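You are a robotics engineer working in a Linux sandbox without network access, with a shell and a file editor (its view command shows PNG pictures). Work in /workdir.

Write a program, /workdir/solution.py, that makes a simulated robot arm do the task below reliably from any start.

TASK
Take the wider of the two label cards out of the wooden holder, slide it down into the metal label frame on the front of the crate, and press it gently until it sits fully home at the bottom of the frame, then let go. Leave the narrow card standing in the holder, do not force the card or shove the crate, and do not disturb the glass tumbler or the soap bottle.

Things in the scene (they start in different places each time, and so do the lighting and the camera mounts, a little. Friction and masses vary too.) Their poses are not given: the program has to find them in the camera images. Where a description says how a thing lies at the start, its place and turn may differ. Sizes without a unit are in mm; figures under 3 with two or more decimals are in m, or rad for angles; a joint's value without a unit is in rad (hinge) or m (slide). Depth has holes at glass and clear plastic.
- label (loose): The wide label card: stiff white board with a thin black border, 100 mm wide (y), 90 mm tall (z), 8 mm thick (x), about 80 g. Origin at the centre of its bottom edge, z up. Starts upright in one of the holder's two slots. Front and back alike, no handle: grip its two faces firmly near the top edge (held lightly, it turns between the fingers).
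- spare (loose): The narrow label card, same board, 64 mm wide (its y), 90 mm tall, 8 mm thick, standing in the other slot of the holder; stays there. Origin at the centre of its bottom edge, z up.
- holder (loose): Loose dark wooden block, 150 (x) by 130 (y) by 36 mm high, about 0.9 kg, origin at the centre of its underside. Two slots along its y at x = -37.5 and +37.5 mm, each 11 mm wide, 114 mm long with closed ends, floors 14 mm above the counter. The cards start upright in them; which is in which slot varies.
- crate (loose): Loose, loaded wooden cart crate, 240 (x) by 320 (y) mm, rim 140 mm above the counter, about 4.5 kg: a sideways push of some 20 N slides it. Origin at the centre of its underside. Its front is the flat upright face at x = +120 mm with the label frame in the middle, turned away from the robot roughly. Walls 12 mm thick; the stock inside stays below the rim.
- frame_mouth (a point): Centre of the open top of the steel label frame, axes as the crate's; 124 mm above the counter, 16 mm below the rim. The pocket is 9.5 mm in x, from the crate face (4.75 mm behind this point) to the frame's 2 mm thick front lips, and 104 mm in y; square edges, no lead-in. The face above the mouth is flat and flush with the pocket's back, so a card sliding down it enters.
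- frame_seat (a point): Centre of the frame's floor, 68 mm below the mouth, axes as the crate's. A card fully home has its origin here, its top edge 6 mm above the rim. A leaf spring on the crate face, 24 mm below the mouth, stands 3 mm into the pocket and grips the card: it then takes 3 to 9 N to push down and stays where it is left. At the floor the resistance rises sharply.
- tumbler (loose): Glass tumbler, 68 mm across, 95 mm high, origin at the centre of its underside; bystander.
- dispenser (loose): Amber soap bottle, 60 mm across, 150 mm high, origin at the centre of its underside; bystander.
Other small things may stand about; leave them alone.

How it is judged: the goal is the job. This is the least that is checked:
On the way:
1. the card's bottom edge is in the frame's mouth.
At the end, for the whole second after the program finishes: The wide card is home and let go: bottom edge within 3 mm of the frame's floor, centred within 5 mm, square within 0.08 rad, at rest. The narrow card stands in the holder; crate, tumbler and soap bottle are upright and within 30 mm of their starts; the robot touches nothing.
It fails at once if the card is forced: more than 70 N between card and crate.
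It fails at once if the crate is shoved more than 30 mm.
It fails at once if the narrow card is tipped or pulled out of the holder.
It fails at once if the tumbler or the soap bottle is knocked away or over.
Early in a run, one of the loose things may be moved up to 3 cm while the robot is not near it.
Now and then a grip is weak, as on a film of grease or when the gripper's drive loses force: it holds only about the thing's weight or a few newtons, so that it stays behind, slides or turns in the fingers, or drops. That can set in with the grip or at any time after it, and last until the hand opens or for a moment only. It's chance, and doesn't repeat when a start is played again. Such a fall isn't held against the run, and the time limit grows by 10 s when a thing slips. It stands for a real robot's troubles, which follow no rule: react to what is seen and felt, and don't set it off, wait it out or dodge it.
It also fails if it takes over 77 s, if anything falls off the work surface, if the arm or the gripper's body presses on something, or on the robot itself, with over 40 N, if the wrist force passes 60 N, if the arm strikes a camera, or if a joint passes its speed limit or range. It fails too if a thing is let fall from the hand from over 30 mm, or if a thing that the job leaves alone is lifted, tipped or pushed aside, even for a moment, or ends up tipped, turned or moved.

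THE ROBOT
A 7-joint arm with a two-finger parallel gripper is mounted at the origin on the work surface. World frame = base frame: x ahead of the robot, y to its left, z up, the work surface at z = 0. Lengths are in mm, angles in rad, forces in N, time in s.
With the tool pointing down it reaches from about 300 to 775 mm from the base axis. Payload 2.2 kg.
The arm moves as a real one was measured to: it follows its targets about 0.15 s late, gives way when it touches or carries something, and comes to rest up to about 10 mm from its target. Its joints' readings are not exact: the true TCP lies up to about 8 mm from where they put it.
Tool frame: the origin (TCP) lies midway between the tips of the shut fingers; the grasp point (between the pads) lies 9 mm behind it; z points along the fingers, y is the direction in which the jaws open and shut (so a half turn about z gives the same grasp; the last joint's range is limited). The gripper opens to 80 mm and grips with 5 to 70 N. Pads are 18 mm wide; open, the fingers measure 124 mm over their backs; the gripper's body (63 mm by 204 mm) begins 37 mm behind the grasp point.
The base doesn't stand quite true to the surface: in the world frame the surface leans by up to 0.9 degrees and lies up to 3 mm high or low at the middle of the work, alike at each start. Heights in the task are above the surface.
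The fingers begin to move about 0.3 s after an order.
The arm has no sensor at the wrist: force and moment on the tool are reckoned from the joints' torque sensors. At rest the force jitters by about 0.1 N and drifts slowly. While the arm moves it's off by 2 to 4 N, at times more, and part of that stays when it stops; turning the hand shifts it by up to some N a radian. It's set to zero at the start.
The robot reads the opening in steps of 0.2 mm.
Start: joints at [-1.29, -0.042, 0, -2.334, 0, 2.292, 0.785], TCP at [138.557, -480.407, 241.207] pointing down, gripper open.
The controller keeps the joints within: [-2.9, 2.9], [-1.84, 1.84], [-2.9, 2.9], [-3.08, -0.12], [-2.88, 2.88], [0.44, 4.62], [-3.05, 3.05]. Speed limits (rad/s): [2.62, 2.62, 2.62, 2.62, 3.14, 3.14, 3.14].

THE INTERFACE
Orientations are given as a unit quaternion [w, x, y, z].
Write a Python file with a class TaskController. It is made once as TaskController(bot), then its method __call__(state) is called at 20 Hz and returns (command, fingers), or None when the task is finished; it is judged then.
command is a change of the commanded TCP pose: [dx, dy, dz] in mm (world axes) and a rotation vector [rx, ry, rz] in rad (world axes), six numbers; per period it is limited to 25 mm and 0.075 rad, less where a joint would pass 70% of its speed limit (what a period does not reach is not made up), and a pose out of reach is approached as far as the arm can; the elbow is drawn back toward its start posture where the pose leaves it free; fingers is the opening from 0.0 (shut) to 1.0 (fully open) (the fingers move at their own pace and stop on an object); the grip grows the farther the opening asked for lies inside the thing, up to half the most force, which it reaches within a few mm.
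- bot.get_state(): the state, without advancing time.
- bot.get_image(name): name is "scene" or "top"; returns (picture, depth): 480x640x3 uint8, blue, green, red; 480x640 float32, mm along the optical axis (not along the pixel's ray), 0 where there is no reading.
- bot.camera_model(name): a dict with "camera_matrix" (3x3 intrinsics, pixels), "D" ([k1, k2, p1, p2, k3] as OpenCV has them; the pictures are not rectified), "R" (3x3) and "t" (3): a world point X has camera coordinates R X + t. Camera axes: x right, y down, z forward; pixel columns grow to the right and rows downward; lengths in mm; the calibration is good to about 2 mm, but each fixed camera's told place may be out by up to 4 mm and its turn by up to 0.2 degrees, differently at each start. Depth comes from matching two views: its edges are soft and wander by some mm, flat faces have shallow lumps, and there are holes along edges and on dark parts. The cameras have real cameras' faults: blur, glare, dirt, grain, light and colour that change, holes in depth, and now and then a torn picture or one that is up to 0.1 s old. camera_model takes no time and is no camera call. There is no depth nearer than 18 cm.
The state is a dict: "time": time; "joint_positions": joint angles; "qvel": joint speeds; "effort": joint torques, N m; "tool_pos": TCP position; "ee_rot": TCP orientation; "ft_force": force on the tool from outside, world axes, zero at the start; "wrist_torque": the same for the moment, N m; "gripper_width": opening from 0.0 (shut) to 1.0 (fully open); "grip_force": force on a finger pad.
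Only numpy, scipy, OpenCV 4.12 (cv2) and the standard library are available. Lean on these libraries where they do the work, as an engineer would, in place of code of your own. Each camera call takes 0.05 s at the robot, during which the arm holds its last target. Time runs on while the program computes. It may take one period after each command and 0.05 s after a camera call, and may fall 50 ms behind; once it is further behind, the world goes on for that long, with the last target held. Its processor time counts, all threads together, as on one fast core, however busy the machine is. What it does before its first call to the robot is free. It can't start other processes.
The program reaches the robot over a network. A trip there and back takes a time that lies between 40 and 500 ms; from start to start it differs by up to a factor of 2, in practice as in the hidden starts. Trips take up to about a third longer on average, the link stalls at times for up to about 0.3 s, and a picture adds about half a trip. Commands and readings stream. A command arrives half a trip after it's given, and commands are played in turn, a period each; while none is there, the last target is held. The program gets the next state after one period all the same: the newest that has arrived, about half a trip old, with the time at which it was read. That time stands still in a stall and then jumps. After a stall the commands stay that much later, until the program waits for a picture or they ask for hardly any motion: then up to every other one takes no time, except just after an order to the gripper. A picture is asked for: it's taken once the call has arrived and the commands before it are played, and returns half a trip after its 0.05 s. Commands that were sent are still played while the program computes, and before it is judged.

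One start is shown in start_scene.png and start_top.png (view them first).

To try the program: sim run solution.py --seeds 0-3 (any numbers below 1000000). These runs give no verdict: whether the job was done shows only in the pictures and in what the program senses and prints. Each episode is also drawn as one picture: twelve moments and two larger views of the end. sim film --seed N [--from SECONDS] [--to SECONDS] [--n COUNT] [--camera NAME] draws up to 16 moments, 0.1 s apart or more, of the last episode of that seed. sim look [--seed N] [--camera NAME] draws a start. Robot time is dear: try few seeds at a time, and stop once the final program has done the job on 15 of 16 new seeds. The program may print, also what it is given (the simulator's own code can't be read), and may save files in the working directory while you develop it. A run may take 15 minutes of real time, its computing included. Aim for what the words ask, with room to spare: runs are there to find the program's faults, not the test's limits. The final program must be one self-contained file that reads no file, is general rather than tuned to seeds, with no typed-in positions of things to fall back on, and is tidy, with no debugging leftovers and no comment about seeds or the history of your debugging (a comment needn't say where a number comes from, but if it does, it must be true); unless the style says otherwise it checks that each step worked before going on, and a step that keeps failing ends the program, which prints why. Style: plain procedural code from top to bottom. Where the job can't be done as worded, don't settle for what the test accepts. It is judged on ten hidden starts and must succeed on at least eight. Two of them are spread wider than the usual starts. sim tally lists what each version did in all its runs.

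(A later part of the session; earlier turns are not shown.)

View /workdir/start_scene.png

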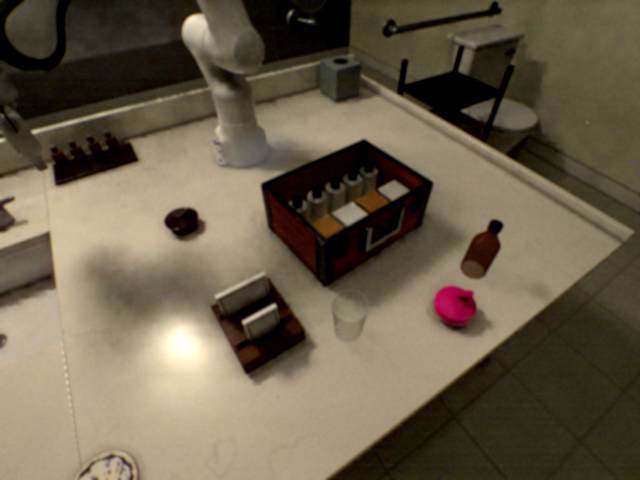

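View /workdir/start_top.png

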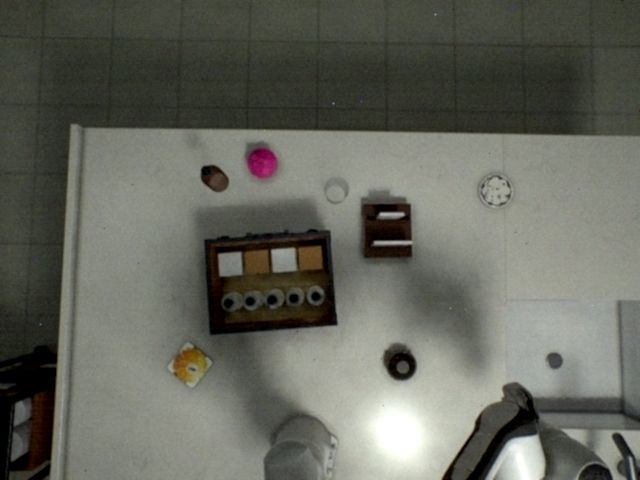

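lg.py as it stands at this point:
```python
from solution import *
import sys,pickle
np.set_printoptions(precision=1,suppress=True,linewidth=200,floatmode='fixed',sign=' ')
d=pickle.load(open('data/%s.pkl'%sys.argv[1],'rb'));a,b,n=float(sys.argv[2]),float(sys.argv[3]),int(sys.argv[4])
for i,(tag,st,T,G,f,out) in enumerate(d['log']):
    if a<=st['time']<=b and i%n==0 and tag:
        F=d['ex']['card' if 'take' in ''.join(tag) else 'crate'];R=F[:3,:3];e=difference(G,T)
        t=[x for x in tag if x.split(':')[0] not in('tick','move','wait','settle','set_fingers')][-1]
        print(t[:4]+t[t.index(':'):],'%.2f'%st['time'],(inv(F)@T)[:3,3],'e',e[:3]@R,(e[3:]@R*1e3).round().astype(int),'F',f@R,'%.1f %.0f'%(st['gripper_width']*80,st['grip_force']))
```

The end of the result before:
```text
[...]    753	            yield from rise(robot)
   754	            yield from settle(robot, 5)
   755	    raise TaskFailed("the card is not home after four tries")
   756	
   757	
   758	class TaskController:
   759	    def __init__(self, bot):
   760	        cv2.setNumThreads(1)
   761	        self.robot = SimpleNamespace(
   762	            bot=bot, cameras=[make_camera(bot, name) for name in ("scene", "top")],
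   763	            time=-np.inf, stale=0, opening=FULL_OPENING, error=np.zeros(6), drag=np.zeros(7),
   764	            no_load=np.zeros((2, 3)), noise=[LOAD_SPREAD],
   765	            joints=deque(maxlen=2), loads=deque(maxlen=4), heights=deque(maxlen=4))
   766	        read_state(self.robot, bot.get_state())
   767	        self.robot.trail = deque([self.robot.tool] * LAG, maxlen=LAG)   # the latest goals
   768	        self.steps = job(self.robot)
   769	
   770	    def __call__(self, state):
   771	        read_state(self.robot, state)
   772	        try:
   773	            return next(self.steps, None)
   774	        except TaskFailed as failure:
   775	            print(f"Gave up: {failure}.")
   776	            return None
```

```bash
cd /workdir; python3 lg.py run26_510 10 20 4; python3 lg.py run26_510 41 52 4; python3 lg.py run25_410 27 33 8
```

View /workdir/pics/film_36_19.png

```text
take:554 10.17 [-0.8 -3.6 69.9] e [-0.0 -0.0  0.1] [ 1 -3  0] F [-1.9 -0.3 -0.6] 8.6 13
take:555 10.37 [-2.8 -3.6 69.8] e [ 1.0 -0.0  0.1] [ 1 -4  0] F [-1.7 -0.2 -1.6] 8.0 25
take:555 10.57 [-3.2 -3.6 69.8] e [ 1.4 -0.0  0.1] [ 1 -2  0] F [-1.3 -0.3 -1.2] 7.6 34
take:555 10.77 [-3.4 -3.6 69.8] e [ 1.5 -0.0  0.2] [ 1  0  0] F [-1.0 -0.3 -1.4] 7.6 34
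take:556 10.97 [-3.5 -3.7 69.9] e [ 0.0  0.1  0.1] [ 1  1  0] F [-0.7  0.1 -1.0] 7.6 34
draw:512 11.17 [-3.5 -3.9 70.4] e [ 0.0  0.0 -0.4] [ 0  1  0] F [-0.6 -0.1 -1.1] 7.6 34
draw:512 11.36 [-3.6 -4.1 70.9] e [ 0.1  0.2  0.6] [-1  0  0] F [-0.5  0.1 -0.6] 7.6 34
take:564 11.56 [-4.4 -4.7 74.4] e [ 0.3  0.2 -1.2] [ 0  0  0] F [-0.3 -0.0 -0.5] 8.0 7
take:565 11.76 [-4.1 -5.6 80.5] e [ 0.2  1.2 -8.1] [ 3  0  0] F [-1.1 -0.1  0.9] 7.6 35
take:565 11.92 [-4.2 -2.7 77.6] e [ 0.7 -1.2 -7.4] [-5  0  0] F [-0.8 -0.1  0.4] 7.6 35
take:565 12.17 [-3.7 -1.3 74.6] e [ 0.2 -2.5 -4.4] [-7  1  0] F [-0.1  0.0  1.0] 10.9 0
take:565 12.37 [-1.9 -1.9 74.7] e [-1.6 -2.0 -4.5] [-4  2 -1] F [-0.2 -0.0  0.7] 23.5 0
take:548 12.57 [-2.4 -2.3 73.9] e [-1.1 -1.5 -3.7] [-2  2  0] F [-0.1 -0.1  0.5] 24.0 0
take:548 12.77 [-3.4 -2.5 71.9] e [-0.1 -1.4 -1.7] [-1  1  1] F [-0.0  0.1  0.9] 24.0 0
take:548 12.97 [-3.7 -2.9 70.8] e [ 0.2 -0.9 -0.6] [ 0  1  1] F [-0.1  0.2  1.1] 24.0 0
take:551 13.15 [-3.4 -4.1 70.7] e [-0.1  0.2 -0.5] [ 1  1  1] F [ 0.0 -0.1  0.1] 24.0 0
take:551 13.37 [-3.2 -4.5 70.7] e [-0.3  0.6 -0.5] [ 2  0  0] F [-0.0 -0.0  0.3] 24.0 0
take:551 13.55 [-3.4 -4.5 70.5] e [-0.1  0.6 -0.3] [ 1  0  0] F [-0.1 -0.0  0.1] 17.8 0
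take:554 13.77 [-3.6 -4.4 70.4] e [ 0.1  0.5 -0.2] [ 1  0  0] F [ 0.0 -0.1 -0.1] 11.1 0
take:554 13.95 [-3.5 -4.4 70.4] e [-0.0 -0.0 -0.2] [ 1  0  0] F [ 0.1  0.0  0.1] 11.1 0
take:554 14.17 [-3.5 -4.4 70.4] e [ 0.0 -0.0 -0.2] [ 1  0  0] F [ 0.1 -0.0  0.1] 10.9 0
take:554 14.35 [-3.5 -4.4 70.3] e [-0.0 -0.0 -0.1] [ 1  0  0] F [ 0.0  0.0  0.3] 10.0 0
take:554 14.56 [-3.5 -4.5 70.3] e [-0.0  0.0 -0.1] [ 1  0  0] F [ 0.0 -0.0  0.2] 9.0 0
take:555 14.76 [-3.5 -4.6 70.3] e [ 0.1  0.0 -0.1] [ 1  0  0] F [-0.4  0.0  0.0] 8.0 3
take:555 14.95 [-3.9 -4.6 70.4] e [ 0.4  0.0 -0.2] [ 1 -1  0] F [-0.5  0.2 -0.1] 7.6 29
take:555 15.16 [-4.1 -4.6 70.4] e [ 0.6  0.0 -0.2] [ 1 -1  0] F [-0.2  0.2 -0.2] 7.6 35
take:556 15.30 [-4.0 -4.6 70.4] e [ 0.0  0.0 -0.2] [ 1 -1  0] F [-0.2  0.2 -0.2] 7.6 35
draw:512 15.57 [-4.3 -4.7 70.4] e [ 0.0  0.0 -0.2] [ 1 -1  0] F [-0.2  0.1 -0.4] 7.8 12
take:564 15.76 [-4.3 -4.7 70.4] e [ 0.0 -0.0 -0.0] [ 1 -1  0] F [-0.2  0.1 -0.3] 7.8 12
take:565 15.97 [-4.3 -5.0 70.8] e [-0.0  0.4 -0.4] [ 1  0  0] F [-0.4 -0.3 -1.7] 7.8 12
take:565 16.17 [-4.1 -5.0 70.7] e [-0.3  0.4 -0.4] [ 0 -2 -1] F [-0.5 -0.1 -1.1] 7.8 12
take:565 16.37 [-4.1 -5.0 70.7] e [-0.3  0.3 -0.4] [ 0 -2 -1] F [ 0.1 -0.1 -0.2] 11.2 0
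take:548 16.57 [-3.9 -5.0 70.7] e [-0.4  0.3 -0.4] [ 0 -1  0] F [-0.0 -0.0 -0.4] 23.5 0
take:551 16.77 [-3.8 -5.0 70.7] e [-0.5  0.3 -0.4] [ 0  0  0] F [-0.0  0.0 -0.0] 24.0 0
take:551 16.97 [-4.0 -5.0 70.7] e [-0.4  0.3 -0.4] [ 0  0  0] F [ 0.1  0.1  0.2] 24.0 0
take:551 17.16 [-4.1 -5.0 70.7] e [-0.2  0.3 -0.4] [ 0  0  0] F [ 0.0 -0.0  0.3] 17.1 0
take:554 17.35 [-4.2 -5.0 70.7] e [-0.2  0.3 -0.3] [ 0  0  0] F [ 0.0 -0.0 -0.0] 11.1 0
take:554 17.57 [-4.2 -4.8 70.6] e [ 0.0  0.0 -0.2] [ 0  0  0] F [ 0.0 -0.0 -0.2] 11.1 0
take:554 17.76 [-4.2 -4.8 70.6] e [ 0.0  0.0 -0.2] [ 0  0  0] F [ 0.0 -0.0 -0.1] 10.9 0
take:554 17.95 [-4.2 -4.8 70.6] e [ 0.0  0.0 -0.2] [ 0  0  0] F [ 0.1 -0.0 -0.2] 10.0 0
take:554 18.16 [-4.2 -4.8 70.5] e [ 0.0  0.0 -0.2] [ 0  0  0] F [ 0.1 -0.1 -0.3] 9.0 0
take:555 18.37 [-4.2 -4.8 70.5] e [ 0.0  0.0 -0.2] [ 0  0  0] F [-0.3 -0.1 -0.2] 8.0 3
take:555 18.57 [-4.3 -4.8 70.5] e [ 0.1 -0.0 -0.1] [ 0  0  0] F [-0.0 -0.0 -0.2] 7.6 35
take:555 18.76 [-4.3 -4.8 70.5] e [ 0.1 -0.0 -0.1] [ 0  0  0] F [ 0.0 -0.0 -0.1] 7.6 35
take:555 18.96 [-4.3 -4.8 70.5] e [ 0.1 -0.0 -0.1] [ 0  0  0] F [-0.0 -0.0  0.0] 7.6 35
take:556 19.16 [-4.3 -4.8 70.5] e [ 0.0 -0.0 -0.1] [ 0  0  0] F [-0.0 -0.0 -0.0] 7.6 35
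draw:512 19.37 [-4.3 -4.8 70.5] e [-0.0 -0.0 -0.1] [ 0  0  0] F [-0.0 -0.0  0.1] 7.6 35
draw:512 19.57 [-4.4 -4.9 71.7] e [ 0.1  0.1  3.3] [ 0  0  0] F [ 0.0 -0.1 -1.5] 7.6 35
draw:512 19.77 [-4.4 -5.3 78.4] e [ 0.1  0.6  2.6] [ 1  1  1] F [-0.2 -0.1 -0.8] 7.6 35
draw:512 19.97 [-4.6 -5.4 86.6] e [ 0.3  0.7  0.5] [ 1  0  1] F [ 0.0 -0.1 -0.4] 7.6 35
inse:679 41.17 [127.6 -18.3 175.8] e [-1.4  0.4  1.6] [-8  2  0] F [ 1.2  0.9  1.1] 8.6 5
inse:679 41.37 [128.1 -16.8 175.0] e [-2.3  0.6  1.8] [-8  3  0] F [ 0.5  0.5  1.0] 8.6 3
inse:679 41.58 [127.8 -15.5 174.8] e [-2.4  1.0  1.3] [-6 -8 -2] F [ 1.2  0.4  1.1] 8.6 5
inse:679 41.77 [127.6 -14.1 174.4] e [-2.4 -0.1 -1.4] [ 9 -6  0] F [ 1.5  0.9  2.1] 8.6 5
inse:679 41.98 [127.9 -14.0 173.2] e [-2.7 -0.1 -4.3] [11 -5  2] F [ 0.6  1.2  3.0] 8.6 4
inse:679 42.17 [128.3 -14.2 168.6] e [-3.0  0.1 -3.6] [11 -3  3] F [ 0.5  1.0  3.1] 8.6 3
inse:679 42.38 [128.8 -14.0 162.7] e [-3.6 -0.2 -1.7] [10 -1  3] F [ 0.2  0.8  4.1] 8.6 1
inse:682 42.57 [129.0 -13.9 158.1] e [-3.7 -0.2 -1.1] [ 9  0  3] F [ 0.3  0.8  3.4] 8.6 1
inse:682 42.77 [129.2 -13.8 154.0] e [-3.9 -0.3  1.0] [ 9  1  3] F [ 0.2  0.8  3.6] 8.6 1
let_:692 42.98 [129.3 -13.7 152.8] e [-0.0 -0.0  0.2] [ 7  1  3] F [ 0.2  0.6  3.2] 8.6 1
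let_:692 43.17 [129.3 -13.8 152.8] e [-0.0 -0.0  0.1] [ 2 -1  3] F [ 0.1  0.8  2.7] 8.6 1
let_:692 43.37 [129.4 -13.8 152.8] e [-0.1 -0.0  0.1] [ 0 -2  2] F [ 0.0  0.8  1.8] 8.8 0
let_:694 43.58 [128.3 -14.2 151.5] e [ 1.0  0.4  1.5] [ 1 -4  2] F [-0.3  0.8  1.1] 15.9 0
let_:694 43.77 [128.4 -14.1 151.5] e [ 0.8  0.3  0.0] [ 0 -3  2] F [-0.2  0.9  1.0] 16.1 0
let_:694 43.98 [128.6 -14.0 150.3] e [ 0.7  0.3 -1.6] [ 0 -2  2] F [-0.3  0.7  1.4] 16.1 0
let_:694 44.17 [128.8 -14.0 147.2] e [ 0.5  0.2 -1.3] [ 0 -2  1] F [-0.2  0.8  1.2] 16.1 0
let_:694 44.38 [128.9 -13.9 146.2] e [ 0.4  0.2 -3.1] [ 0 -1  0] F [-2.0  0.3  7.1] 16.1 3
let_:694 44.58 [128.8 -13.9 146.2] e [ 0.4  0.2 -5.9] [ 0 -1  0] F [-2.1  0.1  8.4] 16.1 3
pres:713 44.77 [128.8 -13.9 146.0] e [ 0.0  0.0  0.0] [ 0 -1  0] F [-3.2 -0.3 13.0] 16.1 6
pres:713 44.97 [128.7 -13.9 145.8] e [ 0.0 -0.0  0.2] [-1 -1  0] F [-4.2 -0.9 18.0] 16.1 8
pres:714 45.17 [128.8 -13.9 146.0] e [-0.0 -0.0  5.0] [-1  0  0] F [-3.2 -0.7 13.1] 16.1 6
pres:714 45.38 [129.1 -13.8 146.3] e [-0.3 -0.1  9.7] [-1  1  0] F [ 0.6  0.6  3.7] 23.7 1
pres:714 45.57 [129.9 -13.3 147.2] e [-1.1 -0.6 24.3] [-2  3 -1] F [-0.5  0.8  0.4] 35.6 0
pres:715 45.77 [135.0 -11.5 166.9] e [-6.2 -2.4 33.6] [-4  9 -1] F [-0.3  0.8  0.6] 36.0 0
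pres:715 45.98 [134.7 -11.6 198.2] e [-6.0 -2.4 17.8] [-3 11 -1] F [-0.1  1.1  0.6] 36.0 0
pres:715 46.17 [131.5 -12.7 208.7] e [-2.7 -1.2  7.3] [ 0  3 -1] F [-0.3  0.8  1.3] 36.0 0
pres:715 46.38 [129.6 -13.8 207.2] e [-0.9 -0.2  8.8] [ 3 -4 -1] F [-0.4  1.0  0.5] 28.4 0
pres:715 46.56 [129.4 -13.9 208.1] e [-0.6 -0.1  7.9] [ 3 -4 -1] F [-0.3  1.0  0.5] 10.5 0
pres:717 46.77 [129.4 -13.9 210.8] e [-0.6 -0.1  5.2] [ 2 -1 -1] F [-0.1 -0.0  0.1] 0.5 0
pres:717 46.98 [129.2 -13.9 212.1] e [-0.4 -0.0  0.9] [ 1  1 -1] F [ 0.4  0.2 -0.0] 0.5 0
pres:717 47.17 [126.5 -14.9 207.8] e [ 2.3  0.9 -0.9] [ 3 -5 -1] F [ 0.2 -0.1  0.3] 0.5 0
pres:717 47.38 [125.2 -15.3 203.2] e [ 3.6  1.4 -2.3] [ 3 -4 -1] F [ 0.2 -0.1  0.4] 0.5 0
pres:717 47.57 [126.1 -15.0 196.9] e [ 2.6  1.0 -2.1] [ 2 -2 -1] F [ 0.3 -0.1  0.3] 0.5 0
pres:717 47.77 [127.8 -14.4 189.8] e [ 1.0  0.5 -1.0] [ 0  1  0] F [ 0.0  0.2  3.1] 0.5 2
pres:717 47.98 [128.9 -14.0 188.2] e [-0.1  0.1 -5.5] [-1  5  0] F [-0.6  0.4  5.2] 0.5 2
pres:717 48.17 [129.0 -13.5 184.6] e [-0.2 -0.5 -7.9] [-2  4  0] F [-0.7  1.5  6.3] 0.5 3
pres:717 48.37 [128.9 -11.7 177.2] e [-0.2 -2.3 -6.6] [-3  3 -2] F [-0.4  2.8  5.0] 0.5 3
pres:719 48.57 [129.0  -9.9 167.6] e [-0.2 -4.0 -3.1] [-3  3 -4] F [-0.6  3.2  6.2] 0.5 3
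pres:719 48.77 [129.0  -9.2 160.3] e [-0.3 -4.7 -0.8] [-5  2 -3] F [-0.7  3.7  5.9] 0.5 2
pres:719 48.98 [129.1  -9.4 155.4] e [-0.3 -4.6  2.1] [-5  2 -3] F [-0.8  4.1  6.5] 0.5 4
pres:719 49.17 [129.1  -9.4 155.3] e [-0.3 -4.5  0.1] [-5  2 -3] F [-0.9  4.3  6.1] 0.5 3
pres:719 49.37 [129.1  -9.5 155.3] e [-0.3 -4.4 -1.8] [-5  2 -3] F [-0.9  5.0  7.0] 0.5 3
pres:719 49.58 [129.1  -9.6 155.1] e [-0.3 -4.3 -3.6] [-5  2 -2] F [-1.3  5.7  9.2] 0.5 5
pres:719 49.77 [129.1  -9.6 154.8] e [-0.3 -4.3 -5.3] [-5  3 -2] F [-1.7  6.5 11.9] 0.5 6
pres:719 49.98 [129.1  -9.6 154.4] e [-0.0  0.0  0.3] [-6  4 -2] F [-2.5  7.4 15.3] 0.5 7
pres:719 50.17 [129.1  -9.6 154.2] e [-0.1 -0.3 -1.0] [-6  5 -2] F [-2.8  7.6 16.7] 0.5 8
pres:719 50.38 [129.1  -9.6 154.2] e [-0.0 -0.5 -2.9] [-6  5 -2] F [-2.5  7.7 17.1] 0.5 8
pres:723 50.58 [129.0  -9.5 154.0] e [ 0.0  0.0  0.0] [-6  5 -3] F [-2.1  8.3 18.3] 0.5 9
pres:723 50.77 [129.0  -9.2 153.3] e [ 0.0 -0.3  0.7] [-6  5 -3] F [-2.6  8.6 21.2] 0.5 10
pres:724 50.98 [129.1  -9.2 153.3] e [-0.2 -2.9  6.3] [-6  5 -3] F [-2.1  9.4 16.8] 0.5 8
pres:724 51.17 [129.3 -10.6 153.7] e [-0.5 -3.4 11.7] [-5  5 -1] F [-1.5  8.8 12.5] 0.5 6
pres:724 51.38 [130.4 -23.5 154.6] e [-1.6  9.5 36.4] [  9 -10  13] F [-0.1 -0.2  0.3] 0.5 0
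pres:725 51.58 [134.5 -32.2 177.2] e [-5.7 18.2 47.5] [ 13 -16  20] F [ 0.2  0.4 -1.0] 0.5 0
pres:725 51.77 [132.4 -29.7 213.1] e [-3.6 15.8 22.9] [ 11 -14  16] F [ 0.3  0.9  1.0] 0.5 0
inse:663 27.14 [ 124.2    3.3  193.7] e [ 3.7  0.3 -1.1] [ 0  2  2] F [ 3.2  0.2  0.9] 8.8 9
inse:664 27.54 [ 124.3    3.3  192.8] e [ 0.0 -0.2 -0.8] [ 0  1  3] F [ 3.3  0.1  0.3] 8.8 9
inse:664 27.94 [ 124.6    1.9  192.1] e [ 0.1 -1.9 -0.2] [-3  0  2] F [ 2.7  0.5  1.3] 8.8 8
inse:664 28.35 [124.9  -2.2 190.6] e [ 0.1 -1.0  1.4] [ 0 -1  1] F [ 2.5  0.8  0.2] 8.8 8
inse:664 28.75 [125.1  -5.7 191.6] e [ 0.3 -0.6  0.4] [-1  1  1] F [ 2.1  1.4 -0.5] 8.8 6
inse:664 29.15 [124.7  -7.3 192.4] e [ 1.0 -2.2 -0.5] [-2  1  0] F [ 2.2  2.4  0.6] 8.8 7
inse:664 29.54 [124.2 -11.1 193.4] e [ 1.9 -1.6 -1.5] [-3  1  0] F [ 2.4  2.6  2.0] 8.8 9
inse:664 29.95 [124.1 -14.7 193.1] e [ 2.3 -1.1 -1.2] [-2  1  0] F [ 2.5  2.7  2.8] 8.8 9
inse:664 30.34 [124.1 -18.1 192.8] e [ 2.7 -0.9 -0.9] [-1  0  0] F [ 2.4  3.0  3.3] 8.8 9
inse:664 30.74 [123.9 -20.7 192.8] e [ 3.2 -1.5 -0.8] [-1  1  0] F [ 2.6  3.0  3.1] 8.8 10
inse:664 31.13 [124.0 -24.7 192.5] e [ 3.6 -0.7 -0.5] [ 0  0  0] F [ 2.3  2.5  3.8] 8.8 10
job::751 31.54 [123.8 -27.7 192.6] e [ 4.1 -0.8 -0.6] [-1  1  0] F [ 2.5  2.8  3.9] 8.8 10
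draw:512 31.93 [124.9 -27.4 191.5] e [-0.5 -0.2  0.5] [-1  0  0] F [ 1.2  1.6  3.3] 8.8 6
draw:512 32.35 [125.8 -26.1 193.1] e [-1.4 -1.5  7.9] [  1 -10  -2] F [ 1.3  0.1 -0.6] 8.6 5
draw:512 32.74 [126.3 -25.3 209.7] e [-1.9 -2.3  3.5] [-1 -7 -2] F [ 0.7  0.3 -0.1] 8.6 3
```

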